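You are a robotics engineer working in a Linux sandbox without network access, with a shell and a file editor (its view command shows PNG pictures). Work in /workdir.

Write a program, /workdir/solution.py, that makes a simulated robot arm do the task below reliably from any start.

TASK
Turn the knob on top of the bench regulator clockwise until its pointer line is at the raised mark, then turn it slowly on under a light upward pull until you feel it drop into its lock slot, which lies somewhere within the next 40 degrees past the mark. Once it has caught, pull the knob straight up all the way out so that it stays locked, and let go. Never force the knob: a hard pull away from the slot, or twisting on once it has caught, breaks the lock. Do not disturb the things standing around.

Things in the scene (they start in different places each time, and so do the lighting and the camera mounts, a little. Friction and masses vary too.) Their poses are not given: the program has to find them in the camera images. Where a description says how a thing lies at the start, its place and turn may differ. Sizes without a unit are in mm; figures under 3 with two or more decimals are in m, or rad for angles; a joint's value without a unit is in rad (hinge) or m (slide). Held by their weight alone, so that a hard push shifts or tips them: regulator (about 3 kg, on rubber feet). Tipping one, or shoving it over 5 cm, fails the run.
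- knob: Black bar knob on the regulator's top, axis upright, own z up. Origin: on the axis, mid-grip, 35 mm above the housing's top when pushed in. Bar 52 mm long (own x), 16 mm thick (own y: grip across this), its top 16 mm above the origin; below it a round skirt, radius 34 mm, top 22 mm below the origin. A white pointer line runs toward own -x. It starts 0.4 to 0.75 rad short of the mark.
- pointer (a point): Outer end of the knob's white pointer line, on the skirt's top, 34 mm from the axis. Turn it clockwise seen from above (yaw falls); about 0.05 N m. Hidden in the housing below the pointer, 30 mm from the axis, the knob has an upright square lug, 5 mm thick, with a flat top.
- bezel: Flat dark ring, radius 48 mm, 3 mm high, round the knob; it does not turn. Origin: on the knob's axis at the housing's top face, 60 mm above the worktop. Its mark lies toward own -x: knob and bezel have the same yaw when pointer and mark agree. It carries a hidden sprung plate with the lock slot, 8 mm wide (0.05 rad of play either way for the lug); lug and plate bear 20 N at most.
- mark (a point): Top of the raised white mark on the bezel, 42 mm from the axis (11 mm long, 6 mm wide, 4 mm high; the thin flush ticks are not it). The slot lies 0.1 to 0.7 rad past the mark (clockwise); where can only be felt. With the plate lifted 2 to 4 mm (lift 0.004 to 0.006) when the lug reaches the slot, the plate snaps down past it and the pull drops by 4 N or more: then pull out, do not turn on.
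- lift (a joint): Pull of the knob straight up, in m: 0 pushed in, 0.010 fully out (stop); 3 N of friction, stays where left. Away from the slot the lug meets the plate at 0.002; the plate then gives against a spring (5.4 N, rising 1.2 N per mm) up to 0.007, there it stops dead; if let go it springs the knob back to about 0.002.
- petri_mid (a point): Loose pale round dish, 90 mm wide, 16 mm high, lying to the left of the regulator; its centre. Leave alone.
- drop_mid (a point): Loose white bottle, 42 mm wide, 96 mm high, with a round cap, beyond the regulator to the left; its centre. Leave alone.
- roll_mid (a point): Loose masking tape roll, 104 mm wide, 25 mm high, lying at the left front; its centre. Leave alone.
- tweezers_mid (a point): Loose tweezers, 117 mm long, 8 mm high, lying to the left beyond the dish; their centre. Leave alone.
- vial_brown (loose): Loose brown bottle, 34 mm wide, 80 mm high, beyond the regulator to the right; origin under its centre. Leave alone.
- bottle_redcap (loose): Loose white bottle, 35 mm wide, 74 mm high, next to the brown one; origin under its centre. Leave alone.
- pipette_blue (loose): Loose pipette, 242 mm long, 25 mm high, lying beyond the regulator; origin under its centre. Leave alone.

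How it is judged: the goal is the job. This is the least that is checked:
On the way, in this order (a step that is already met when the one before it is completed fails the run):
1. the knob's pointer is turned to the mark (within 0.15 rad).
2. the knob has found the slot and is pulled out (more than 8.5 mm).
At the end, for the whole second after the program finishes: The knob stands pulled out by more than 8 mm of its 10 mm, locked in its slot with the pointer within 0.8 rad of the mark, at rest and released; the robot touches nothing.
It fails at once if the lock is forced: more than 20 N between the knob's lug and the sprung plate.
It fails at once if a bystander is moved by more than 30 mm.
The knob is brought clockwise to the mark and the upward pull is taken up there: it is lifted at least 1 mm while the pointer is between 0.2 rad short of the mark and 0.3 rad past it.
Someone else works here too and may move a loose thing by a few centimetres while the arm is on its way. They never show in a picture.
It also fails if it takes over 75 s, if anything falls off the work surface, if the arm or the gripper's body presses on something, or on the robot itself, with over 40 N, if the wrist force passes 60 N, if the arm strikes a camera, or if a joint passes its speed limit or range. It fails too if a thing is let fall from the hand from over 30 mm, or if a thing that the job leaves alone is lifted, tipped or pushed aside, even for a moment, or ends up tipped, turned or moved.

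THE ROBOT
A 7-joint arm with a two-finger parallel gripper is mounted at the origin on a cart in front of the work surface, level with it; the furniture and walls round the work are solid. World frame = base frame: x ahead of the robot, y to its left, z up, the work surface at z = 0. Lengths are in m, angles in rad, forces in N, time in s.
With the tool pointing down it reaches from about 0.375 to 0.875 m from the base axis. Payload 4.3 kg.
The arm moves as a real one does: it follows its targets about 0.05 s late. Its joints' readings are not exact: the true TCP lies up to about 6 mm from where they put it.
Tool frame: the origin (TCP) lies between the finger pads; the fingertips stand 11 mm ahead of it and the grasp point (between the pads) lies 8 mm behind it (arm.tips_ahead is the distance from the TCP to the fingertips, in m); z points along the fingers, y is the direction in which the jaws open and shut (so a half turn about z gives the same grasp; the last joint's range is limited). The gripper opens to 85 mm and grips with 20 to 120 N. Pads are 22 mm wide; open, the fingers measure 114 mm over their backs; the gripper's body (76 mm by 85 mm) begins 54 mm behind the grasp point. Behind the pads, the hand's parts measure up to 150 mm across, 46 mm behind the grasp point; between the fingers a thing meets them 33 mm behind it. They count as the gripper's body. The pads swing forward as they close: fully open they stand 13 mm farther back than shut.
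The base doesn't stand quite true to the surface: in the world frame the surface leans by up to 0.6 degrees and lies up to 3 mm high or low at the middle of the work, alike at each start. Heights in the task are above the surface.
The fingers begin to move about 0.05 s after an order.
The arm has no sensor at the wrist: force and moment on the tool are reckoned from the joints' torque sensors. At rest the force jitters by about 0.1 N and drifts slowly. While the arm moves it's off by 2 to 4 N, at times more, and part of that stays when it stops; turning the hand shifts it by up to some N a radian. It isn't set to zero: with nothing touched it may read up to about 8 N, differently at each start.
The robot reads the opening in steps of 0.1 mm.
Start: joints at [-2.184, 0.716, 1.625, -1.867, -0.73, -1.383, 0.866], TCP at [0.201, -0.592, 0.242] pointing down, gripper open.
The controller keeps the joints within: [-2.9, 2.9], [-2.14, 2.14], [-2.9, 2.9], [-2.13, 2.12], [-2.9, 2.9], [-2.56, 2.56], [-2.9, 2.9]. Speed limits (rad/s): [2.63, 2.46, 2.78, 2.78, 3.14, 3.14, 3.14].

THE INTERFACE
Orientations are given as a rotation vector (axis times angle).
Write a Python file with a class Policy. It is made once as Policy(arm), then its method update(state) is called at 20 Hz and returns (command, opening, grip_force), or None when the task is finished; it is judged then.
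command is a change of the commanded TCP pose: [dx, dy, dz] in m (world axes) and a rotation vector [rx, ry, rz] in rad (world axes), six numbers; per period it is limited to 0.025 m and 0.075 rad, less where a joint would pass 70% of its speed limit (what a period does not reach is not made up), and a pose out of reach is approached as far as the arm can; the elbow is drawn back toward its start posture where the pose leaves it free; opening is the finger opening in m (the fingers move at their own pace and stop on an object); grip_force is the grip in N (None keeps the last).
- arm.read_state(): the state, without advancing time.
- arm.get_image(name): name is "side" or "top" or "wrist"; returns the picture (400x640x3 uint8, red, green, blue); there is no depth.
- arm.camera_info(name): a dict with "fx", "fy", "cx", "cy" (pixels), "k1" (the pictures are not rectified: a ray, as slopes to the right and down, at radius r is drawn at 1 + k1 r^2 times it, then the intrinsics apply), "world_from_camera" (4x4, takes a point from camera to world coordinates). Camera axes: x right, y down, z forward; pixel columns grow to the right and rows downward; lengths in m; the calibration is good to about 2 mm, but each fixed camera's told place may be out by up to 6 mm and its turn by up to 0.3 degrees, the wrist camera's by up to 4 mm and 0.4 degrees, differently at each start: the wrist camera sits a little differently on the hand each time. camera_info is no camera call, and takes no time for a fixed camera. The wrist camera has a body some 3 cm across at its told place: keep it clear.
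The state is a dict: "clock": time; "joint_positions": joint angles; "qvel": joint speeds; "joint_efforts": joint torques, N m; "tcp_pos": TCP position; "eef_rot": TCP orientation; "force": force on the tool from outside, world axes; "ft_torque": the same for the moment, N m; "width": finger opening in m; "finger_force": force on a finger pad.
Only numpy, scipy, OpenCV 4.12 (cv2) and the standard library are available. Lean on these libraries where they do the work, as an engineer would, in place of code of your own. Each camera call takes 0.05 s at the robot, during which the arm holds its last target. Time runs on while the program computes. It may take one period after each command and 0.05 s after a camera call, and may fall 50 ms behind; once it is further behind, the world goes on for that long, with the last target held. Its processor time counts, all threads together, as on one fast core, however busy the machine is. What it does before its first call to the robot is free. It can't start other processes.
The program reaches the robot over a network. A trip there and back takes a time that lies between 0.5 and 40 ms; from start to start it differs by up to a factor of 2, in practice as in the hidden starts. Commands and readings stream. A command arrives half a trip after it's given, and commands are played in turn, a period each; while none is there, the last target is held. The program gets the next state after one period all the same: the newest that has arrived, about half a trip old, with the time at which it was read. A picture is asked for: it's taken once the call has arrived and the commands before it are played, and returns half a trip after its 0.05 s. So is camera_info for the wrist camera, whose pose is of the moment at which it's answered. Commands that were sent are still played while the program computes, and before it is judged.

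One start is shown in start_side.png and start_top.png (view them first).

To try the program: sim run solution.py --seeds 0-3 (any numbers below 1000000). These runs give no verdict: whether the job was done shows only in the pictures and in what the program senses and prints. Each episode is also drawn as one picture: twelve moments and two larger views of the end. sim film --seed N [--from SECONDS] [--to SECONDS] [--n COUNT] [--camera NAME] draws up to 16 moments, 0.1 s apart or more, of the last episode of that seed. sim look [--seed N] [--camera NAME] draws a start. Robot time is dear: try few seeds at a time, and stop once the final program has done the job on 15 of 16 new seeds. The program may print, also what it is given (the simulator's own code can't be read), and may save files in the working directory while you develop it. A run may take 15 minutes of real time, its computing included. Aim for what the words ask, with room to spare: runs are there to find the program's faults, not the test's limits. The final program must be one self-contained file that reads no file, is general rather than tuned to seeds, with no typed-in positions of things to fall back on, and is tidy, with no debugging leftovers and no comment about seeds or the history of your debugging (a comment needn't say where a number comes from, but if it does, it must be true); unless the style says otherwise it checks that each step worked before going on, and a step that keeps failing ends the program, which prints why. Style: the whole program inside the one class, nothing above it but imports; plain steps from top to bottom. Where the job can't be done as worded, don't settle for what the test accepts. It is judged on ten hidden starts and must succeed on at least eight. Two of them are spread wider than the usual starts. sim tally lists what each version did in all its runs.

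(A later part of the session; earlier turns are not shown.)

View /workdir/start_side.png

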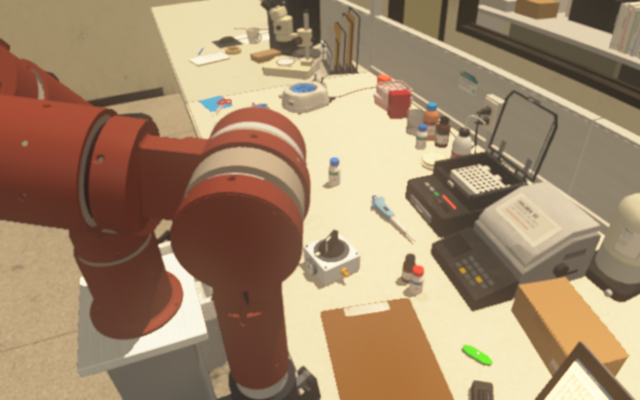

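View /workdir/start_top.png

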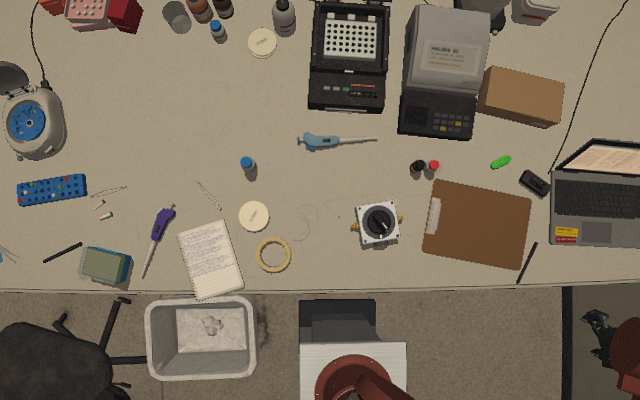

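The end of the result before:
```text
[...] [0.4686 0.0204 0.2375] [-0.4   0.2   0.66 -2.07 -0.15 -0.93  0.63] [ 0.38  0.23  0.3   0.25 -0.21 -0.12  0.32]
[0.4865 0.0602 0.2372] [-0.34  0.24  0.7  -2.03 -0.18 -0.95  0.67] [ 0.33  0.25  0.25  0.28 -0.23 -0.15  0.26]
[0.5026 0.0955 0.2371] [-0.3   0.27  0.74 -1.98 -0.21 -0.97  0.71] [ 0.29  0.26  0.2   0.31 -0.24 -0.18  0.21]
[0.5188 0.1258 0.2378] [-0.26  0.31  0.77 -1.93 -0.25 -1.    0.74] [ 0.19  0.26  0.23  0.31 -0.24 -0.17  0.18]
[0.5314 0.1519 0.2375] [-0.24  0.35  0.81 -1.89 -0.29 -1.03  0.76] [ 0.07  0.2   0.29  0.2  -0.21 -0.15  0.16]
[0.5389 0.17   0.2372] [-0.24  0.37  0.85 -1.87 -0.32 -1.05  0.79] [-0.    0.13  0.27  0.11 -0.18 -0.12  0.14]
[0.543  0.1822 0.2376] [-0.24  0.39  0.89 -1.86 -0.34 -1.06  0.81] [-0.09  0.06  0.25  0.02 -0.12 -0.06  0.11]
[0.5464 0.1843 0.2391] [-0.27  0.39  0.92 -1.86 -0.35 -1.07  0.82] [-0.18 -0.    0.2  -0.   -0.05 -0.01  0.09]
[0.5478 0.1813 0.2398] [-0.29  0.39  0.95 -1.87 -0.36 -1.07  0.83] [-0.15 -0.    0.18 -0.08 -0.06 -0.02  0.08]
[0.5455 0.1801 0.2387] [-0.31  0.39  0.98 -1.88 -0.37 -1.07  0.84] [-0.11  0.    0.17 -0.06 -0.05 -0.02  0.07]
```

```bash
cd /workdir; cat > solution.py <<'E'
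import cv2
import numpy as np
from scipy.ndimage import gaussian_filter1d, map_coordinates
from scipy.optimize import least_squares
from scipy.spatial.transform import Rotation


class Policy:
    """Turns the regulator's knob to its mark, feels for the lock slot and pulls the knob out."""

    DT = 0.05

    # The regulator; heights are above the bezel's top unless said otherwise.
    BEZEL_Z = 0.063             # above the worktop
    BEZEL_RADIUS = 0.048
    BEZEL_THICKNESS = 0.003
    SKIRT_RADIUS = 0.034
    MARK_HEIGHT = 0.004
    BAR_HEIGHT = 0.048
    BAR_THICKNESS = 0.016

    # The hand.
    OVERVIEW_HEIGHT = 0.15
    HOVER_HEIGHT = 0.08
    GRASP_HEIGHT = 0.035
    WIDE = 0.085
    NARROW = 0.045
    GRIP = 50.0

    class Failure(Exception):
        """A step did not work."""

    def __init__(self, arm):
        self.arm = arm
        self.state = None
        self.opening = self.WIDE
        self.steps = self.job()

    def update(self, state):
        self.state = state
        try:
            command = next(self.steps, None)
        except self.Failure as failure:
            print("Giving up:", failure)
            return None
        return None if command is None else (command, self.opening, self.GRIP)

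    def job(self):
        rough = self.find_from_above()
        yield from self.travel(rough)
        gray, cam = self.picture("wrist")
        c = self.fit_bezel(gray, cam, self.match_bezel(gray, cam, rough, 0.12))
        knob = self.stripe_yaw(gray, cam, c + [0, 0, self.BAR_HEIGHT], (0.010, 0.023), 0.003, 0.0, np.pi)
        mark = self.stripe_yaw(gray, cam, c + [0, 0, self.MARK_HEIGHT], (0.039, 0.045), 0.006, knob - 0.575, 0.35)
        print(rough, c, knob, mark)
        seen = []
        for yaw in (mark - 0.7, knob):
            yield from self.move(c + [0, 0, self.HOVER_HEIGHT], yaw)
            gray, cam = self.picture("wrist")
            seen.append((self.fit_bezel(gray, cam, self.match_bezel(gray, cam, c, 0.09)), yaw))
        A = np.vstack([np.c_[np.eye(2), Rotation.from_euler("z", y).as_matrix()[:2, :2]] for _, y in seen])
        x = np.linalg.solve(A, np.hstack([p[:2] for p, _ in seen]))
        axis = np.r_[x[:2], seen[-1][0][2]]
        print(seen, x)
        self.opening = self.NARROW
        yield from self.move(axis + [0, 0, self.HOVER_HEIGHT], knob)
        self.phase = "descend"
        yield from self.move(axis + [0, 0, self.GRASP_HEIGHT], knob)
        self.phase = "close"
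        self.opening = 0.0
        yield from self.wait(1.5)
        self.phase = "turn"
        yield from self.glide(np.r_[0, 0, 0, 0, 0, mark - self.yaw()], 3.0)
        yield from self.wait(1.0)
        self.phase = "lift"
        z0, f0 = self.state["tcp_pos"][2], self.state["force"][2]
        while self.state["tcp_pos"][2] - z0 < 0.005 and f0 - self.state["force"][2] < 14:
            yield np.r_[0, 0, 0.0001, 0, 0, 0]
        yield from self.wait(1.0)
        self.phase = "search"
        pulls = []
        while mark - self.yaw() < 0.78:
            pulls.append(f0 - self.state["force"][2])
            if len(pulls) > 4 and np.median(pulls[-16:-2]) - max(pulls[-2:]) > 3:
                break
            yield np.r_[0, 0, 0, 0, 0, -0.07 * self.DT]
        print("slot", mark - self.yaw())
        self.phase = "caught"
        yield from self.wait(1.0)
        self.phase = "out"
        while self.state["tcp_pos"][2] - z0 < 0.013 and f0 - self.state["force"][2] < 12:
            yield np.r_[0, 0, 0.0001, 0, 0, 0]
        yield from self.wait(0.5)
        self.phase = "release"
        self.opening = self.NARROW
        yield from self.wait(1.0)
        yield from self.move(axis + [0, 0, 0.12], self.yaw())

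    def yaw(self):
        x = Rotation.from_rotvec(self.state["eef_rot"]).apply([1, 0, 0])
        return np.arctan2(x[1], x[0])

    def wait(self, seconds):
        for _ in range(round(seconds / self.DT)):
            yield np.zeros(6)

    def ease(self, seconds):
        t = np.linspace(0, 1, int(np.ceil(seconds / self.DT)) + 1)
        return t * t * (3 - 2 * t)

    def glide(self, change, seconds):
        for share in np.diff(self.ease(seconds)):
            yield change * share

    def error(self, position, yaw):
        turn = Rotation.from_euler("xz", [np.pi, yaw]) * Rotation.from_rotvec(self.state["eef_rot"]).inv()
        return np.r_[position - self.state["tcp_pos"], turn.as_rotvec()]

    def move(self, position, yaw):
        for _ in range(4):
            error = self.error(position, yaw)
            distance, angle = np.linalg.norm(error[:3]), np.linalg.norm(error[3:])
            if distance < 0.0007 and angle < 0.005:
                return
            yield from self.glide(error, 0.3 + max(distance / 0.06, angle / 0.6))
            yield from self.wait(0.6)

    def travel(self, centre):
        start = self.state["tcp_pos"]
        yaw = np.arctan2(centre[1], centre[0]) - 0.7
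        cam = np.array(self.arm.camera_info("wrist")["world_from_camera"])[:3, 3]
        offset = Rotation.from_euler("z", yaw - self.yaw()).apply(cam - start)
        goal = centre + [-offset[0], -offset[1], self.OVERVIEW_HEIGHT]
        a, b = (np.array([np.hypot(*p[:2]), np.arctan2(p[1], p[0]), p[2]]) for p in (start, goal))
        s = self.ease(5.0)
        radius, bearing, z = (a + (b - a) * np.c_[s ** 3, s, s ** 3]).T
        path = np.c_[radius * np.cos(bearing), radius * np.sin(bearing), z, 0 * s, 0 * s, (yaw - self.yaw()) * s]
        yield from np.diff(path, axis=0)
        yield from self.wait(0.8)

    def picture(self, name):
        gray = cv2.cvtColor(self.arm.get_image(name), cv2.COLOR_RGB2GRAY) + np.float32(8)
        return gray, self.arm.camera_info(name)

    @staticmethod
    def sample(gray, cam, points):
        pose = np.asarray(cam["world_from_camera"])
        local = (points - pose[:3, 3]) @ pose[:3, :3]
        slope = local[..., :2] / local[..., 2:]
        slope = slope * (1 + cam["k1"] * (slope ** 2).sum(-1, keepdims=True))
        pixel = [cam["cy"] + cam["fy"] * slope[..., 1], cam["cx"] + cam["fx"] * slope[..., 0]]
        return map_coordinates(gray, pixel, order=1, mode="nearest")

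    def find_from_above(self):
        gray, cam = self.picture("top")
        return self.match_bezel(gray, cam, np.array([0.6, 0, self.BEZEL_Z]), 0.4)

    def match_bezel(self, gray, cam, near, reach):
        step, half = 0.002, 28
        span = np.arange(-reach - half * step, reach + half * step, step)
        grid = near + np.stack(np.meshgrid(span, span, [0.0], indexing="ij"), -1)[:, :, 0]
        r = step * np.hypot(*np.mgrid[-half:half + 1, -half:half + 1])
        model = np.log(np.select([r < self.SKIRT_RADIUS, r < self.BEZEL_RADIUS], [35, 75], 170))
        score = cv2.matchTemplate(np.log(self.sample(gray, cam, grid)), np.float32(model),
                                  cv2.TM_CCOEFF_NORMED, mask=np.float32(r < half * step))
        _, best, _, (j, i) = cv2.minMaxLoc(np.nan_to_num(score, posinf=0, neginf=0))
        print("match", best)
        return grid[i + half, j + half]

    def fit_bezel(self, gray, cam, centre):
        eye = np.asarray(cam["world_from_camera"])[:3, 3]
        angle = np.linspace(0, 2 * np.pi, 180, endpoint=False)
        outward = np.c_[np.cos(angle), np.sin(angle), 0 * angle]

        def misfit(c, rays):
            z = c[2] - self.BEZEL_THICKNESS * (outward @ (eye - c) > self.BEZEL_RADIUS)
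            hits = eye + rays * ((z - eye[2]) / rays[:, 2])[:, None]
            return np.linalg.norm((hits - c)[:, :2], axis=1) - self.BEZEL_RADIUS

        for window in (0.006, 0.003, 0.002):
            r = self.BEZEL_RADIUS + np.arange(-window, window, 0.0001)
            profiles = self.sample(gray, cam, centre + outward[:, None] * r[:, None])
            edge = r[gaussian_filter1d(profiles, 5, axis=1, order=1).argmax(1)]
            rays = centre + outward * edge[:, None] - eye
            fit = least_squares(misfit, centre, args=(rays,), loss="cauchy", f_scale=0.0003, x_scale=0.001)
            centre = fit.x
        return centre

    def stripe_yaw(self, gray, cam, centre, radii, width, about, spread):
        yaws = about + np.arange(-spread, spread, 0.004)
        r = np.linspace(*radii, 12)[:, None]
        angle = yaws[:, None, None] + width * np.array([-0.25, 0, 0.25, -0.9, 0.9]) / r
        points = centre - np.stack([r * np.cos(angle), r * np.sin(angle), 0 * angle], -1)
        value = np.log(self.sample(gray, cam, points))
        contrast = (value[..., :3].mean(-1) - value[..., 3:].max(-1)).mean(1)
        best = contrast.argmax()
        weight = np.clip(contrast - contrast[best] / 2, 0, None) * (abs(yaws - yaws[best]) < width / radii[0])
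        return np.average(yaws, weights=weight)
E
cat > wrap.txt <<'E'

import pickle, time
Base = Policy
class Policy(Base):
    def __init__(s, arm):
        s.log=[]; s.pics=[]; s.phase=''
        np.set_printoptions(precision=4,suppress=True)
        super().__init__(arm)
    def picture(s,name):
        g,c=super().picture(name); s.pics.append((name,(g-8).astype('u1'),c,s.state)); return g,c
    def update(s,st):
        r=super().update(st)
        g=s.steps; names=[]
        while g is not None and hasattr(g,'gi_code'):
            names.append(g.gi_code.co_name); g=g.gi_yieldfrom
        s.log.append((s.phase or (names+['',''])[1],st,None if r is None else r[0]))
        if r is None:
            n=f'/workdir/data/r_{time.time():.3f}.pk'; print(n); pickle.dump((s.log,s.pics),open(n,'wb'))
        return r
E
cat > show.py <<'E'
import sys,pickle,numpy as np,cv2,glob
from scipy.spatial.transform import Rotation as R
def plot(f):
    log,pics=pickle.load(open(f,'rb'))
    i0=next(i for i,l in enumerate(log) if l[1]['width']<.03)-25
    log=log[i0:-1]; t=np.array([l[1]['clock'] for l in log]); F=np.array([l[1]['force'] for l in log]); P=np.array([l[1]['tcp_pos'] for l in log])
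    C=np.cumsum([l[2] for l in log],0); M=np.array([l[1]['ft_torque'] for l in log])
    F=F-F[:5].mean(0); P=(P-P[0])*1e3; W=1800; im=np.full((420,W,3),255,'u1'); X=(t-t[0])/(t[-1]-t[0])*(W-40)+30
    for v in range(-20,21,5): cv2.line(im,(30,210-v*10),(W,210-v*10),(210,)*3); cv2.putText(im,str(v),(0,214-v*10),0,.4,(0,0,0))
    for y,c in [(F[:,0],(150,150,255)),(F[:,1],(100,200,100)),(F[:,2],(255,0,0)),(P[:,2],(0,0,0)),(C[:,2]*1e3,(150,150,150)),((M[:,2]-M[0,2])*20,(200,0,200)),(P[:,0],(0,140,255)),(P[:,1],(200,200,0))]:
        cv2.polylines(im,[np.int32(np.c_[X,np.clip(210-10*y,0,419)])],False,c,1,cv2.LINE_AA)
    for i in range(1,len(log)):
        if log[i][0]!=log[i-1][0]: cv2.line(im,(int(X[i]),0),(int(X[i]),420),(180,)*3); cv2.putText(im,f'{log[i][0]} {t[i]:.1f}',(int(X[i]),400+14*(i%2)),0,.4,(0,0,0))
    print(f,'q4min',min(l[1]['joint_positions'][3] for l in log),'w',min(l[1]['width'] for l in log))
    return im
fs=sorted(glob.glob('data/r_*'))[-int(sys.argv[1]):]
cv2.imwrite('m.png',np.vstack([plot(f) for f in fs[:4]]))
E
cat solution.py wrap.txt > dev.py; sim run dev.py --seeds 0-1; sim run dev.py --seeds 15; python3 show.py 3
```

View /workdir/m.png

```text
seed 0: ran (40.86 s, 0.05 s of it while the program computed)
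  peaks (forces smoothed over 0.04 s; joint_speed as a share of its limit): {'wrist_N': 30.72, 'joint_speed': 0.24}
  printed:
    match 0.926182746887207
    match 0.8601295948028564
    [0.578 0.03  0.063] [0.5699 0.0336 0.0608] 0.2929229857551213 -0.3469590784331473
    match 0.8875956535339355
    match 0.83454829454422
    [(array([0.5703, 0.0346, 0.0618]), np.float64(-1.0469590784331473)), (array([0.5682, 0.0312, 0.0618]), np.float64(0.2929229857551213))] [ 0.5714  0.0316 -0.0032  0.0005]
    slot 0.7809374607079969
    /workdir/data/r_1799218455.816.pk
seed 1: ran (33.77 s, 0.06 s of it while the program computed)
  peaks (forces smoothed over 0.04 s; joint_speed as a share of its limit): {'wrist_N': 16.4, 'joint_speed': 0.23}
  printed:
    match 0.9284601211547852
    match 0.9201834797859192
    [0.62  0.22  0.063] [0.6195 0.2193 0.0603] 0.81655006341819 0.3173545507023657
    match 0.8287129402160645
    match 0.8566484451293945
    [(array([0.6194, 0.2195, 0.0611]), np.float64(-0.3826454492976343)), (array([0.6154, 0.2158, 0.061 ]), np.float64(0.81655006341819))] [ 0.6201  0.2148 -0.0025  0.0041]
    slot 0.07502347615541721
    /workdir/data/r_1799218447.921.pk
seed 0 drawn, picture: /workdir/pics/film_9_0.png
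seed 1 drawn, picture: /workdir/pics/film_9_1.png
2 run
seed 15: ran (41.21 s, 0.05 s of it while the program computed)
  peaks (forces smoothed over 0.04 s; joint_speed as a share of its limit): {'wrist_N': 39.87, 'joint_speed': 0.64}
  printed:
    match 0.9117029309272766
    match 0.8845657110214233
    [0.476 0.042 0.063] [0.4743 0.0444 0.0604] 0.2904169757951623 -0.28403560459858856
    match 0.8429596424102783
    match 0.8830575942993164
    [(array([0.476 , 0.0435, 0.0616]), np.float64(-0.9840356045985885)), (array([0.4698, 0.0448, 0.0615]), np.float64(0.2904169757951623))] [ 0.472   0.0399 -0.0008  0.0053]
    slot 0.7807015341936125
    /workdir/data/r_1799218508.159.pk
seed 15 drawn, picture: /workdir/pics/film_10_15.png
1 run
data/r_1799218447.921.pk q4min -1.8983407801692531 w 0.014976
data/r_1799218455.816.pk q4min -2.121076121144105 w 0.014976
data/r_1799218508.159.pk q4min -2.120049119034468 w 0.014976
```

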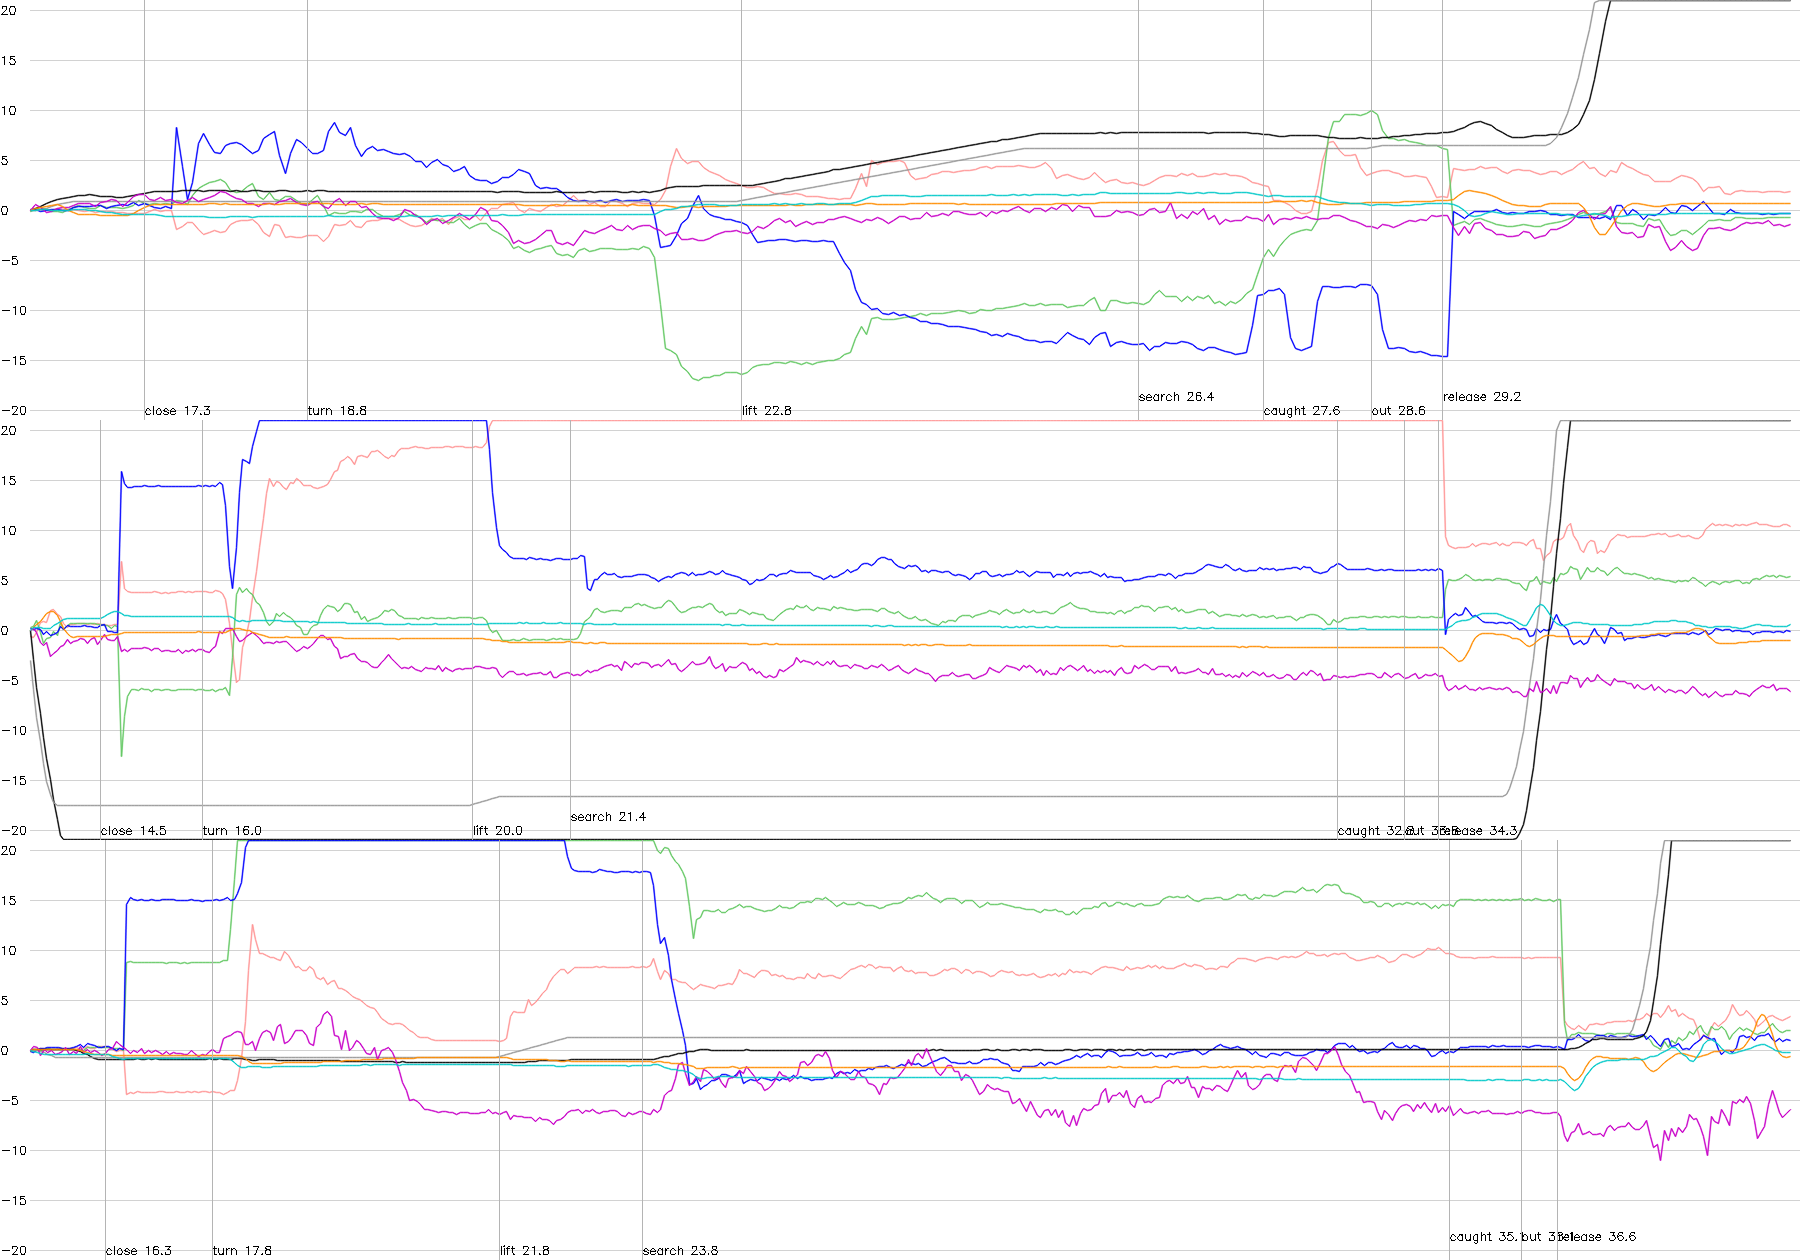

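```bash
cd /workdir; cat > raw.py <<'E'
import sys,pickle,numpy as np,glob
from scipy.spatial.transform import Rotation as R
np.set_printoptions(precision=2,suppress=True,linewidth=220,floatmode='fixed')
f=sorted(glob.glob('data/r_*'))[int(sys.argv[1])]; log,_=pickle.load(open(f,'rb')); a,b,n=float(sys.argv[2]),float(sys.argv[3]),int(sys.argv[4])
L=[l for l in log[:-1] if a<=l[1]['clock']<=b]; C=np.cumsum([l[2] for l in L],0)*1e3; s0=L[0][1]
for l,c in list(zip(L,C))[::n]:
    s=l[1]; print(l[0][:5],'%.2f'%s['clock'],'c',c[[0,1,2,5]].round(2),'p',(s['tcp_pos']-s0['tcp_pos'])*1e3,'r',((R.from_rotvec(s['eef_rot'])*R.from_rotvec(s0['eef_rot']).inv()).as_rotvec()*1e3).round().astype(int),'F',s['force'],'q',((s['joint_positions']-s0['joint_positions'])*1e3).round().astype(int),'%.1f'%(s['width']*1e3))
E
python3 raw.py 0 14 30 3; python3 raw.py 1 13 17 2
```

```text
move 14.01 c [0.00 0.00 0.00 0.00] p [0.00 0.00 0.00] r [0 0 0] F [-0.07  5.91 -0.98] q [0 0 0 0 0 0 0] 45.0
move 14.16 c [0.00 0.00 0.00 0.00] p [ 0.65 -1.94  0.19] r [ 0  0 -2] F [-0.37  6.25 -0.58] q [-2 -2 -2  0  1  2 -2] 45.0
move 14.31 c [0.00 0.00 0.00 0.00] p [ 0.66 -2.73 -0.22] r [ 0  0 -4] F [-0.28  6.41 -0.73] q [-3 -3 -5  0  3  4 -3] 45.0
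move 14.46 c [0.00 0.00 0.00 0.00] p [ 0.69 -3.13 -0.27] r [ 0  0 -4] F [-0.68  6.39 -1.14] q [-3 -4 -7  0  4  6 -4] 45.0
desce 14.61 c [-0.00  0.00 -0.27  0.01] p [ 0.76 -3.60 -0.23] r [ 0  0 -4] F [-0.48  6.63 -1.05] q [-3 -6 -8  0  5  7 -5] 45.0
desce 14.76 c [-0.04  0.02 -3.94  0.09] p [ 0.99 -4.10 -0.64] r [ 0  0 -6] F [-0.54  6.66 -0.85] q [ -3  -7 -11   0   6  10  -5] 45.0
desce 14.91 c [ -0.10   0.05 -10.82   0.25] p [ 1.70 -5.10 -3.22] r [ 1  1 -9] F [-1.32  7.05 -0.27] q [ -2  -6 -18   0   4  16  -5] 45.0
desce 15.06 c [ -0.19   0.10 -19.53   0.46] p [  1.93  -5.01 -11.46] r [-1 -2 -6] F [-0.69  5.55 -0.84] q [  4   4 -30  -7 -12  26   1] 45.0
desce 15.21 c [ -0.28   0.14 -28.70   0.67] p [ -0.30  -3.42 -22.72] r [-1  2 -3] F [-0.63  5.06 -1.10] q [ 11  19 -43 -15 -27  37   7] 45.0
desce 15.36 c [ -0.36   0.18 -36.95   0.86] p [ -0.41  -2.85 -32.20] r [-1  2 -2] F [ 0.09  5.20 -1.00] q [ 17  31 -56 -20 -43  47  13] 45.0
desce 15.51 c [ -0.41   0.21 -42.91   1.00] p [ -0.29  -2.94 -39.75] r [-1  2 -2] F [ 0.09  4.85 -1.28] q [ 22  41 -67 -24 -56  56  18] 45.0
desce 15.66 c [ -0.44   0.23 -45.20   1.05] p [ -0.36  -2.98 -44.84] r [-1  2 -2] F [-0.95  4.92 -1.81] q [ 25  47 -74 -26 -65  62  21] 45.0
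desce 15.81 c [ -0.44   0.23 -45.20   1.05] p [ -0.41  -2.92 -46.22] r [-1  2 -2] F [-1.25  5.46 -1.46] q [ 26  48 -77 -27 -67  65  21] 45.0
desce 15.96 c [ -0.44   0.23 -45.20   1.05] p [ -0.33  -2.66 -46.19] r [ 0  1 -2] F [-1.67  5.43 -1.49] q [ 26  48 -77 -27 -67  65  21] 45.0
desce 16.11 c [ -0.44   0.23 -45.20   1.05] p [ -0.30  -2.88 -46.50] r [ 0  2 -2] F [-1.70  4.78 -1.11] q [ 26  48 -78 -27 -67  66  21] 45.0
desce 16.26 c [ -0.44   0.23 -45.20   1.05] p [ -0.20  -3.00 -46.50] r [-1  1 -2] F [-1.86  5.12 -1.31] q [ 27  47 -79 -27 -67  67  21] 45.0
desce 16.41 c [ -0.27   0.06 -44.87   0.59] p [  0.20  -3.00 -45.78] r [-2 -1 -2] F [-1.81  4.87 -1.25] q [ 27  45 -80 -27 -67  68  21] 45.0
desce 16.56 c [ -0.05  -0.18 -44.42  -0.06] p [ -0.30  -3.00 -45.38] r [-2  0 -1] F [-1.73  5.12 -1.42] q [ 27  44 -80 -27 -64  68  19] 45.0
desce 16.71 c [ -0.03  -0.21 -44.37  -0.12] p [ -0.73  -2.94 -45.15] r [-1  1 -1] F [-1.91  5.30 -0.94] q [ 27  43 -80 -27 -62  68  18] 45.0
desce 16.86 c [ -0.03  -0.21 -44.37  -0.12] p [ -0.80  -3.14 -45.26] r [-1  2 -1] F [-1.91  5.50 -0.91] q [ 27  43 -81 -27 -62  69  18] 45.0
desce 17.01 c [ -0.03  -0.21 -44.37  -0.12] p [ -0.89  -3.32 -45.36] r [-1  2 -1] F [-2.07  5.26 -0.93] q [ 27  42 -82 -27 -61  69  17] 45.0
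desce 17.16 c [ -0.03  -0.21 -44.37  -0.12] p [ -0.67  -3.43 -45.23] r [-1  2 -2] F [-2.13  5.53 -0.58] q [ 27  42 -82 -26 -60  70  17] 45.0
close 17.31 c [ -0.03  -0.21 -44.37  -0.12] p [  0.14  -3.47 -44.86] r [-1  1 -3] F [-1.97  5.64 -0.84] q [ 27  41 -83 -25 -60  70  17] 45.0
close 17.46 c [ -0.03  -0.21 -44.37  -0.12] p [  0.28  -3.60 -44.81] r [-1  1 -3] F [-1.83  5.68 -1.02] q [ 27  41 -84 -24 -60  71  16] 26.7
close 17.61 c [ -0.03  -0.21 -44.37  -0.12] p [  0.30  -3.62 -44.71] r [ 0  1 -4] F [-3.48  5.87  2.98] q [ 27  41 -84 -24 -59  71  16] 15.0
close 17.76 c [ -0.03  -0.21 -44.37  -0.12] p [  0.30  -3.64 -44.73] r [ 0  1 -4] F [-3.78  7.24  5.33] q [ 27  40 -84 -24 -59  72  16] 15.0
close 17.91 c [ -0.03  -0.21 -44.37  -0.12] p [  0.32  -3.70 -44.71] r [ 0  1 -4] F [-3.85  7.87  4.43] q [ 27  40 -85 -24 -59  72  16] 15.0
close 18.06 c [ -0.03  -0.21 -44.37  -0.12] p [  0.28  -3.68 -44.74] r [ 0  1 -4] F [-3.27  7.00  5.34] q [ 27  40 -85 -24 -59  73  16] 15.0
close 18.21 c [ -0.03  -0.21 -44.37  -0.12] p [  0.24  -3.68 -44.74] r [-1  1 -3] F [-2.86  7.40  4.74] q [ 28  39 -86 -24 -59  73  15] 15.0
close 18.36 c [ -0.03  -0.21 -44.37  -0.12] p [  0.29  -3.62 -44.75] r [-1  1 -3] F [-4.04  6.09  5.80] q [ 28  39 -86 -24 -59  73  15] 15.0
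close 18.51 c [ -0.03  -0.21 -44.37  -0.12] p [  0.25  -3.61 -44.73] r [ 0  1 -3] F [-3.34  5.98  4.14] q [ 28  39 -86 -24 -58  73  15] 15.0
close 18.66 c [ -0.03  -0.21 -44.37  -0.12] p [  0.33  -3.64 -44.74] r [ 0  1 -4] F [-4.53  5.97  5.67] q [ 28  39 -87 -24 -58  74  15] 15.0
turn 18.81 c [ -0.03  -0.21 -44.37  -1.75] p [  0.32  -3.61 -44.74] r [-1  1 -4] F [-4.31  6.13  4.36] q [ 29  39 -87 -24 -58  74  15] 15.0
turn 18.96 c [ -0.03  -0.21 -44.37  -9.94] p [  0.33  -3.58 -44.75] r [-1  1 -4] F [-4.45  4.53  6.52] q [ 29  38 -88 -24 -57  74  15] 15.0
turn 19.11 c [ -0.03  -0.21 -44.37 -24.36] p [  0.28  -3.60 -44.76] r [ -1   1 -13] F [-3.22  4.72  6.14] q [ 30  37 -89 -23 -56  76  23] 15.0
turn 19.26 c [ -0.03  -0.21 -44.37 -44.27] p [  0.30  -3.60 -44.75] r [  0   1 -29] F [-3.56  4.84  4.03] q [ 31  35 -92 -23 -55  78  38] 15.0
turn 19.41 c [ -0.03  -0.21 -44.37 -68.91] p [  0.31  -3.60 -44.77] r [  0   1 -50] F [-2.85  4.73  4.64] q [ 32  33 -96 -22 -53  81  58] 15.0
turn 19.56 c [ -0.03  -0.21 -44.37 -97.55] p [  0.29  -3.60 -44.77] r [  0   1 -76] F [-2.62  4.36  4.34] q [  34   30 -100  -22  -50   84   82] 15.0
turn 19.71 c [  -0.03   -0.21  -44.37 -129.43] p [  0.28  -3.57 -44.76] r [   0    1 -106] F [-3.36  4.54  3.99] q [  36   27 -104  -21  -48   88  109] 15.0
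turn 19.86 c [  -0.03   -0.21  -44.37 -163.80] p [  0.26  -3.61 -44.81] r [   0    1 -139] F [-3.02  3.85  2.92] q [  38   24 -109  -21  -45   92  140] 15.0
turn 20.01 c [  -0.03   -0.21  -44.37 -199.92] p [  0.27  -3.60 -44.80] r [  -1    1 -175] F [-2.60  3.97  3.20] q [  40   21 -114  -20  -42   96  174] 15.0
turn 20.16 c [  -0.03   -0.21  -44.37 -237.03] p [  0.24  -3.55 -44.83] r [  -1    1 -212] F [-2.40  4.16  2.73] q [  43   17 -119  -19  -39  100  209] 15.0
turn 20.31 c [  -0.03   -0.21  -44.37 -274.40] p [  0.22  -3.52 -44.83] r [  -1    1 -250] F [-2.33  3.46  1.76] q [  45   14 -125  -18  -36  105  244] 15.0
turn 20.46 c [  -0.03   -0.21  -44.37 -311.27] p [  0.24  -3.53 -44.82] r [  -1    1 -288] F [-1.68  3.06  1.28] q [  47   11 -130  -17  -33  109  279] 15.0
turn 20.61 c [  -0.03   -0.21  -44.37 -346.88] p [  0.22  -3.49 -44.82] r [  -1    1 -324] F [-1.18  1.96  1.93] q [  49    8 -135  -17  -30  113  314] 15.0
turn 20.76 c [  -0.03   -0.21  -44.37 -380.51] p [  0.18  -3.47 -44.85] r [   0    1 -360] F [-2.05  0.96  2.52] q [  51    5 -139  -16  -28  116  347] 15.0
turn 20.91 c [  -0.03   -0.21  -44.37 -411.39] p [  0.19  -3.46 -44.85] r [   0    1 -393] F [-1.94  1.20  0.83] q [  53    3 -143  -15  -25  119  378] 15.0
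turn 21.06 c [  -0.03   -0.21  -44.37 -438.78] p [  0.21  -3.44 -44.82] r [   0    1 -423] F [-1.43  0.72  0.83] q [  55    1 -146  -15  -24  122  406] 15.0
turn 21.21 c [  -0.03   -0.21  -44.37 -461.93] p [  0.18  -3.42 -44.85] r [   0    1 -449] F [-0.39  0.32 -0.43] q [  56   -1 -149  -14  -22  124  431] 15.0
turn 21.36 c [  -0.03   -0.21  -44.37 -480.09] p [  0.20  -3.43 -44.83] r [   0    1 -471] F [-1.23  0.93 -0.52] q [  57   -2 -151  -14  -21  125  452] 15.0
turn 21.51 c [  -0.03   -0.21  -44.37 -492.52] p [  0.19  -3.42 -44.83] r [   0    1 -487] F [-1.46  1.18 -0.60] q [  57   -2 -151  -14  -21  126  469] 15.0
turn 21.66 c [  -0.03   -0.21  -44.37 -498.46] p [  0.19  -3.40 -44.84] r [   0    1 -498] F [-1.19  1.07 -0.44] q [  57   -2 -152  -14  -21  126  479] 15.0
turn 21.81 c [  -0.03   -0.21  -44.37 -498.87] p [  0.19  -3.43 -44.84] r [   0    1 -503] F [-1.02  1.14 -0.39] q [  57   -2 -152  -14  -21  126  484] 15.0
turn 21.96 c [  -0.03   -0.21  -44.37 -498.87] p [  0.20  -3.39 -44.81] r [   0    1 -504] F [-1.19  0.34 -1.89] q [  57   -2 -151  -14  -21  126  485] 15.0
turn 22.11 c [  -0.03   -0.21  -44.37 -498.87] p [  0.06  -2.91 -44.37] r [   0    1 -504] F [ 2.56 -8.97 -4.89] q [  57   -2 -150  -14  -21  125  486] 15.0
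turn 22.26 c [  -0.03   -0.21  -44.37 -498.87] p [  0.02  -2.61 -44.29] r [  -1    1 -503] F [  2.86 -11.11  -2.17] q [  57   -1 -148  -14  -22  123  487] 15.0
turn 22.41 c [  -0.03   -0.21  -44.37 -498.87] p [  0.02  -2.46 -44.24] r [  -1    1 -503] F [  2.44 -11.65  -1.15] q [  57    0 -146  -14  -23  121  488] 15.0
turn 22.56 c [  -0.03   -0.21  -44.37 -498.87] p [  0.07  -2.49 -44.23] r [  -1    1 -503] F [  1.67 -11.49  -2.10] q [  56    1 -144  -14  -24  120  489] 15.0
turn 22.71 c [  -0.03   -0.21  -44.37 -498.87] p [  0.15  -2.49 -44.21] r [  -1    1 -504] F [  0.84 -11.20  -2.52] q [  55    2 -143  -14  -24  118  490] 15.0
lift 22.86 c [  -0.03   -0.21  -44.07 -498.87] p [  0.16  -2.48 -44.19] r [  -1    1 -504] F [  0.42 -10.74  -3.80] q [  54    3 -141  -14  -25  117  490] 15.0
lift 23.01 c [  -0.03   -0.21  -43.77 -498.87] p [  0.16  -2.43 -43.90] r [   0    2 -504] F [  0.19 -10.39  -4.41] q [  53    4 -139  -14  -25  115  491] 15.0
lift 23.16 c [  -0.03   -0.21  -43.47 -498.87] p [  0.19  -2.37 -43.53] r [   0    2 -504] F [ -0.26 -10.33  -4.31] q [  52    4 -137  -14  -26  114  491] 15.0
lift 23.31 c [  -0.03   -0.21  -43.17 -498.87] p [  0.18  -2.36 -43.25] r [   0    2 -504] F [ -0.29 -10.37  -4.39] q [  52    5 -135  -14  -26  112  492] 15.0
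lift 23.46 c [  -0.03   -0.21  -42.87 -498.87] p [  0.20  -2.38 -42.94] r [   0    2 -504] F [ -0.48 -10.20  -4.44] q [  51    5 -134  -14  -26  111  492] 15.0
lift 23.61 c [  -0.03   -0.21  -42.57 -498.87] p [  0.23  -2.39 -42.64] r [   0    2 -504] F [-0.61 -9.99 -4.53] q [  50    5 -132  -14  -26  110  493] 15.0
lift 23.76 c [  -0.03   -0.21  -42.27 -498.87] p [  0.22  -2.29 -42.36] r [   0    2 -504] F [-0.66 -9.24 -7.40] q [  49    6 -130  -14  -26  108  493] 15.0
lift 23.91 c [  -0.03   -0.21  -41.97 -498.87] p [  0.30  -1.83 -42.10] r [   1    2 -504] F [  0.59  -7.39 -10.83] q [  49    6 -129  -14  -27  108  493] 15.0
lift 24.06 c [  -0.03   -0.21  -41.67 -498.87] p [  0.27  -1.56 -41.80] r [   1    2 -504] F [  2.94  -5.92 -11.66] q [  48    7 -127  -14  -27  107  494] 15.0
lift 24.21 c [  -0.03   -0.21  -41.37 -498.87] p [  0.27  -1.54 -41.47] r [   1    2 -504] F [  3.13  -5.80 -11.87] q [  48    7 -125  -14  -27  106  494] 15.0
lift 24.36 c [  -0.03   -0.21  -41.07 -498.87] p [  0.37  -1.61 -41.18] r [   1    2 -504] F [  1.21  -5.47 -12.17] q [  47    7 -124  -14  -27  105  494] 15.0
lift 24.51 c [  -0.03   -0.21  -40.77 -498.87] p [  0.32  -1.55 -40.90] r [   1    2 -504] F [  1.74  -5.27 -12.65] q [  46    8 -123  -14  -27  103  495] 15.0
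lift 24.66 c [  -0.03   -0.21  -40.47 -498.87] p [  0.32  -1.56 -40.61] r [   1    2 -504] F [  2.07  -5.24 -12.98] q [  46    8 -121  -14  -27  102  495] 15.0
lift 24.81 c [  -0.03   -0.21  -40.17 -498.87] p [  0.31  -1.54 -40.31] r [   1    2 -504] F [  2.15  -5.08 -13.11] q [  45    8 -120  -14  -27  101  495] 15.0
lift 24.96 c [  -0.03   -0.21  -39.87 -498.87] p [  0.28  -1.50 -40.02] r [   1    2 -504] F [  2.44  -4.92 -13.52] q [  45    8 -118  -14  -27  100  495] 15.0
lift 25.11 c [  -0.03   -0.21  -39.57 -498.87] p [  0.28  -1.51 -39.74] r [   1    2 -504] F [  2.60  -4.82 -13.81] q [  44    9 -117  -14  -27   99  496] 15.0
lift 25.26 c [  -0.03   -0.21  -39.27 -498.87] p [  0.26  -1.48 -39.46] r [   1    2 -504] F [  2.55  -4.55 -13.91] q [  44    9 -116  -14  -27   98  496] 15.0
lift 25.41 c [  -0.03   -0.21  -39.07 -498.87] p [  0.25  -1.49 -39.17] r [   1    2 -504] F [  2.43  -4.53 -14.42] q [  43    9 -115  -14  -27   97  496] 15.0
lift 25.56 c [  -0.03   -0.21  -39.07 -498.87] p [  0.24  -1.44 -38.98] r [   1    2 -504] F [  2.92  -4.48 -14.52] q [  43    9 -114  -14  -27   96  496] 15.0
lift 25.71 c [  -0.03   -0.21  -39.07 -498.87] p [  0.34  -1.51 -38.99] r [   1    2 -504] F [  1.69  -4.40 -14.08] q [  42   10 -113  -14  -28   96  497] 15.0
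lift 25.86 c [  -0.03   -0.21  -39.07 -498.87] p [  0.37  -1.48 -38.97] r [   1    2 -504] F [  1.34  -4.51 -14.17] q [  42   10 -112  -14  -28   95  497] 15.0
lift 26.01 c [  -0.03   -0.21  -39.07 -498.87] p [  0.40  -1.39 -38.98] r [   2    2 -504] F [  1.99  -3.70 -14.07] q [  42   11 -111  -14  -29   94  497] 15.0
lift 26.16 c [  -0.03   -0.21  -39.07 -498.87] p [  0.44  -1.35 -38.93] r [   2    2 -504] F [  1.14  -4.00 -14.95] q [  41   11 -110  -14  -29   94  498] 15.0
lift 26.31 c [  -0.03   -0.21  -39.07 -498.87] p [  0.44  -1.32 -38.92] r [   2    2 -504] F [  0.86  -4.27 -14.68] q [  41   12 -110  -14  -29   93  498] 15.0
searc 26.46 c [  -0.03   -0.21  -39.07 -505.87] p [  0.48  -1.33 -38.92] r [   2    2 -505] F [  0.68  -4.42 -14.71] q [  41   12 -109  -14  -30   93  499] 15.0
searc 26.61 c [  -0.03   -0.21  -39.07 -516.37] p [  0.48  -1.30 -38.93] r [   2    2 -514] F [  1.49  -3.05 -14.95] q [  41   12 -109  -14  -30   93  508] 15.0
searc 26.76 c [  -0.03   -0.21  -39.07 -526.87] p [  0.47  -1.27 -38.93] r [   2    2 -524] F [  1.53  -3.63 -14.71] q [  41   12 -109  -14  -30   93  518] 15.0
searc 26.91 c [  -0.03   -0.21  -39.07 -537.37] p [  0.49  -1.29 -38.91] r [   2    2 -534] F [  1.81  -3.98 -14.79] q [  41   12 -109  -14  -30   93  528] 15.0
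searc 27.06 c [  -0.03   -0.21  -39.07 -547.87] p [  0.47  -1.27 -38.94] r [   2    2 -544] F [  1.67  -3.49 -15.06] q [  41   12 -109  -14  -30   93  538] 15.0
searc 27.21 c [  -0.03   -0.21  -39.07 -558.37] p [  0.49  -1.29 -38.92] r [   2    2 -554] F [  1.83  -4.53 -15.49] q [  41   12 -109  -14  -30   93  548] 15.0
searc 27.36 c [  -0.03   -0.21  -39.07 -568.87] p [  0.47  -1.26 -38.92] r [   2    2 -564] F [  1.53  -3.87 -15.65] q [  41   12 -109  -14  -30   93  558] 15.0
searc 27.51 c [  -0.03   -0.21  -39.07 -579.37] p [  0.47  -1.46 -39.03] r [   2    2 -574] F [ 0.87 -1.39 -9.93] q [  41   12 -109  -14  -30   93  568] 15.0
caugh 27.66 c [  -0.03   -0.21  -39.07 -579.37] p [  0.55  -1.54 -39.20] r [   2    2 -582] F [-0.79  0.38 -9.43] q [  41   12 -110  -14  -30   94  575] 15.0
caugh 27.81 c [  -0.03   -0.21  -39.07 -579.37] p [  0.57  -1.61 -39.23] r [   2    2 -583] F [ -1.36   2.57 -14.04] q [  41   12 -110  -14  -30   94  576] 15.0
caugh 27.96 c [  -0.03   -0.21  -39.07 -579.37] p [  0.60  -1.62 -39.15] r [   2    2 -583] F [ -2.19   3.08 -15.14] q [  41   12 -110  -14  -30   94  576] 15.0
caugh 28.11 c [  -0.03   -0.21  -39.07 -579.37] p [  0.37  -1.86 -39.30] r [   2    2 -583] F [ 3.18  7.78 -9.01] q [  40   12 -110  -15  -30   94  577] 15.0
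caugh 28.26 c [  -0.03   -0.21  -39.07 -579.37] p [  0.30  -2.21 -39.45] r [   2    3 -584] F [ 4.19 13.89 -9.05] q [  40   12 -110  -16  -30   95  577] 15.0
caugh 28.41 c [  -0.03   -0.21  -39.07 -579.37] p [  0.31  -2.29 -39.45] r [   2    3 -585] F [ 3.72 14.56 -9.08] q [  39   12 -110  -16  -30   95  578] 15.0
out 28.56 c [  -0.03   -0.21  -38.97 -579.37] p [  0.46  -2.49 -39.46] r [   2    2 -585] F [ 1.82 15.00 -8.86] q [  39   12 -110  -16  -30   95  578] 15.0
out 28.71 c [  -0.03   -0.21  -38.77 -579.37] p [  0.46  -2.47 -39.35] r [   2    2 -585] F [  2.17  12.25 -15.14] q [  39   12 -110  -16  -31   95  578] 15.0
out 28.86 c [  -0.03   -0.21  -38.77 -579.37] p [  0.50  -2.50 -39.21] r [   3    2 -585] F [  1.51  12.13 -15.21] q [  38   12 -109  -16  -31   95  578] 15.0
out 29.01 c [  -0.03   -0.21  -38.77 -579.37] p [  0.50  -2.44 -39.10] r [   3    2 -585] F [  1.53  11.75 -15.44] q [  38   12 -108  -17  -31   95  579] 15.0
out 29.16 c [  -0.03   -0.21  -38.77 -579.37] p [  0.66  -2.37 -38.94] r [   3    1 -585] F [ -0.53  11.52 -15.94] q [  38   12 -108  -17  -31   95  579] 15.0
relea 29.31 c [  -0.03   -0.21  -38.77 -579.37] p [  0.76  -2.40 -38.76] r [   3    1 -585] F [ 2.32  3.54 -1.48] q [  37   12 -107  -17  -31   94  580] 18.6
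relea 29.46 c [  -0.03   -0.21  -38.77 -579.37] p [  1.63  -3.53 -38.08] r [   1   -2 -585] F [ 2.21  3.64 -1.82] q [  36   12 -106  -17  -34   91  580] 40.7
relea 29.61 c [  -0.03   -0.21  -38.77 -579.37] p [  1.33  -3.30 -37.97] r [   1   -1 -584] F [ 2.40  4.01 -1.50] q [  35   13 -103  -17  -34   89  580] 45.0
relea 29.76 c [  -0.03   -0.21  -38.77 -579.37] p [  0.69  -3.34 -38.92] r [   1    1 -583] F [ 2.04  3.48 -1.62] q [  35   16 -102  -18  -35   87  580] 45.0
relea 29.91 c [  -0.03   -0.21  -38.77 -579.37] p [  0.13  -3.37 -39.39] r [   0    2 -583] F [ 2.22  3.49 -1.71] q [  35   17 -101  -18  -36   87  580] 45.0
desce 13.03 c [ 0.02  0.02 -2.15 -0.02] p [0.00 0.00 0.00] r [0 0 0] F [-6.74 -2.29 -4.63] q [0 0 0 0 0 0 0] 45.0
desce 13.13 c [ 0.06  0.06 -7.33 -0.08] p [ 0.35  0.12 -3.95] r [ 3  0 -2] F [-6.85 -2.30 -3.84] q [  8   0 -18   0  -2  14  -3] 45.0
desce 13.23 c [  0.12   0.11 -13.33  -0.15] p [  0.86  -0.45 -10.14] r [ 4  0 -5] F [-6.76 -2.97 -4.04] q [ 24  -1 -50   0  -7  34  -6] 45.0
desce 13.33 c [  0.17   0.16 -19.68  -0.22] p [  0.96  -0.64 -16.22] r [ 2  0 -5] F [-8.75 -3.59 -3.99] q [ 43  -3 -84   0 -12  54 -10] 45.0
desce 13.43 c [  0.23   0.21 -25.91  -0.29] p [  1.45   0.13 -21.98] r [ 1 -1 -4] F [-8.78 -2.34 -3.79] q [  63   -4 -115    0  -17   74  -13] 45.0
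desce 13.53 c [  0.28   0.25 -31.56  -0.36] p [  1.96   0.39 -27.74] r [ 0 -2 -4] F [-8.40 -1.62 -3.80] q [  80   -4 -146    0  -24   93  -15] 45.0
desce 13.63 c [  0.32   0.29 -36.17  -0.41] p [  2.75   0.27 -32.68] r [-1 -5 -4] F [-7.29 -3.99 -4.43] q [  96   -4 -172    0  -31  111  -17] 45.0
desce 13.73 c [  0.35   0.31 -39.28  -0.44] p [  3.32   0.33 -36.94] r [-1 -6 -4] F [-6.22 -3.31 -4.48] q [ 108   -3 -193    0  -37  124  -17] 45.0
desce 13.83 c [  0.36   0.32 -40.42  -0.46] p [  2.91   0.82 -40.89] r [ 0 -5 -3] F [-6.65 -3.11 -4.25] q [ 116    0 -207   -1  -41  133  -17] 45.0
desce 13.93 c [  0.36   0.32 -40.42  -0.46] p [  1.58   1.14 -43.62] r [ 1 -3 -2] F [-7.47 -2.52 -3.95] q [ 120    3 -213   -3  -43  137  -17] 45.0
desce 14.03 c [  0.36   0.32 -40.42  -0.46] p [  0.80   1.25 -44.26] r [ 1 -1 -1] F [-7.59 -1.92 -3.67] q [ 120    4 -213   -4  -44  137  -17] 45.0
desce 14.13 c [  0.36   0.32 -40.42  -0.46] p [  0.75   1.25 -44.27] r [ 1 -1 -1] F [-7.50 -1.96 -3.64] q [ 120    4 -213   -4  -44  137  -17] 45.0
desce 14.23 c [  0.36   0.32 -40.42  -0.46] p [  0.79   1.26 -44.26] r [ 1 -1 -1] F [-7.54 -1.99 -3.56] q [ 120    4 -213   -4  -44  137  -17] 45.0
desce 14.33 c [  0.36   0.32 -40.42  -0.46] p [  0.76   1.24 -44.27] r [ 1 -1 -1] F [-7.54 -1.94 -3.62] q [ 120    4 -213   -4  -44  137  -17] 45.0
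desce 14.43 c [  0.36   0.32 -40.42  -0.46] p [  0.76   1.23 -44.28] r [ 1 -1 -1] F [-7.52 -2.08 -3.70] q [ 120    4 -213   -4  -44  137  -17] 45.0
close 14.53 c [  0.36   0.32 -40.42  -0.46] p [  0.83   1.52 -44.19] r [ 1 -1  0] F [-7.59 -2.12 -3.46] q [ 120    4 -213   -4  -44  137  -17] 45.0
close 14.63 c [  0.36   0.32 -40.42  -0.46] p [  0.95   1.87 -44.04] r [ 2 -2  0] F [-7.68 -2.43 -4.12] q [ 120    4 -212   -4  -44  137  -17] 35.5
close 14.73 c [  0.36   0.32 -40.42  -0.46] p [  1.00   2.01 -43.98] r [ 2 -2  0] F [-7.60 -2.22 -4.18] q [ 120    4 -212   -4  -44  137  -17] 20.5
close 14.83 c [  0.36   0.32 -40.42  -0.46] p [  1.21   1.62 -43.92] r [ 1 -2  0] F [ -4.01 -11.28  10.67] q [ 120    4 -212   -4  -44  137  -17] 15.0
close 14.93 c [  0.36   0.32 -40.42  -0.46] p [  1.21   1.50 -43.92] r [ 1 -2  0] F [-4.36 -8.58 10.31] q [ 119    4 -212   -4  -44  137  -17] 15.0
close 15.03 c [  0.36   0.32 -40.42  -0.46] p [  1.22   1.48 -43.91] r [ 1 -2  0] F [-4.37 -8.61 10.40] q [ 119    4 -212   -4  -44  137  -17] 15.0
close 15.13 c [  0.36   0.32 -40.42  -0.46] p [  1.22   1.48 -43.92] r [ 1 -2  0] F [-4.37 -8.56 10.43] q [ 119    4 -212   -4  -44  137  -17] 15.0
close 15.23 c [  0.36   0.32 -40.42  -0.46] p [  1.24   1.52 -43.91] r [ 1 -2  0] F [-4.36 -8.73 10.39] q [ 119    4 -212   -4  -44  137  -17] 15.0
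close 15.33 c [  0.36   0.32 -40.42  -0.46] p [  1.23   1.52 -43.91] r [ 1 -2  0] F [-4.36 -8.58 10.44] q [ 119    4 -212   -4  -44  137  -17] 15.0
close 15.43 c [  0.36   0.32 -40.42  -0.46] p [  1.23   1.50 -43.91] r [ 1 -2  0] F [-4.43 -8.57 10.41] q [ 119    4 -212   -4  -44  137  -17] 15.0
close 15.53 c [  0.36   0.32 -40.42  -0.46] p [  1.23   1.50 -43.91] r [ 1 -2  0] F [-4.42 -8.62 10.41] q [ 119    4 -212   -4  -44  137  -17] 15.0
close 15.63 c [  0.36   0.32 -40.42  -0.46] p [  1.22   1.49 -43.92] r [ 1 -2  0] F [-4.33 -8.60 10.33] q [ 119    4 -212   -4  -44  137  -17] 15.0
close 15.73 c [  0.36   0.32 -40.42  -0.46] p [  1.23   1.51 -43.91] r [ 1 -2  0] F [-4.37 -8.59 10.39] q [ 119    4 -212   -4  -44  137  -17] 15.0
close 15.83 c [  0.36   0.32 -40.42  -0.46] p [  1.22   1.46 -43.92] r [ 1 -2  0] F [-4.36 -8.57 10.40] q [ 119    4 -212   -4  -44  137  -17] 15.0
close 15.93 c [  0.36   0.32 -40.42  -0.46] p [  1.27   1.50 -43.88] r [ 1 -2  0] F [-4.29 -8.56 10.46] q [ 119    4 -212   -4  -44  137  -17] 15.0
turn 16.03 c [  0.36   0.32 -40.42  -2.54] p [  1.23   1.49 -43.91] r [ 1 -2  0] F [-4.34 -8.61 10.43] q [ 119    4 -212   -4  -44  137  -17] 15.0
turn 16.13 c [  0.36   0.32 -40.42  -8.62] p [  1.21   1.51 -43.92] r [ 1 -2  0] F [-4.42 -8.59 10.45] q [ 119    4 -212   -4  -44  137  -17] 15.0
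turn 16.23 c [  0.36   0.32 -40.42 -18.40] p [  1.22   1.47 -43.92] r [ 1 -2 -4] F [-4.29 -8.58 10.77] q [ 119    4 -212   -4  -44  137  -13] 15.0
turn 16.33 c [  0.36   0.32 -40.42 -31.59] p [  1.24   1.50 -43.88] r [  1  -2 -11] F [-5.11 -8.31  8.45] q [ 119    4 -212   -4  -44  137   -6] 15.0
turn 16.43 c [  0.36   0.32 -40.42 -47.92] p [  1.49   1.35 -43.76] r [  2  -3 -23] F [-10.21  -5.38   0.19] q [ 119    3 -213   -4  -44  139    5] 15.0
turn 16.53 c [  0.36   0.32 -40.42 -67.09] p [  1.63   1.02 -43.89] r [  3  -4 -39] F [-13.16   1.61   9.80] q [ 120    2 -216   -4  -43  142   19] 15.0
turn 16.63 c [  0.36   0.32 -40.42 -88.83] p [  1.41   1.02 -43.94] r [  3  -4 -57] F [-8.60  1.55 12.90] q [ 122    0 -220   -4  -41  145   35] 15.0
turn 16.73 c [   0.36    0.32  -40.42 -112.85] p [  1.23   1.05 -43.99] r [  2  -4 -77] F [-4.89  0.90 14.40] q [ 125   -2 -225   -4  -39  148   53] 15.0
turn 16.83 c [   0.36    0.32  -40.42 -138.86] p [  1.01   1.07 -44.07] r [   2   -5 -100] F [ 0.13 -0.02 18.61] q [ 129   -5 -230   -4  -37  152   74] 15.0
turn 16.93 c [   0.36    0.32  -40.42 -166.57] p [  0.79   1.08 -44.15] r [   1   -5 -124] F [ 5.53 -1.74 23.05] q [ 132   -8 -236   -4  -35  156   96] 15.0
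```

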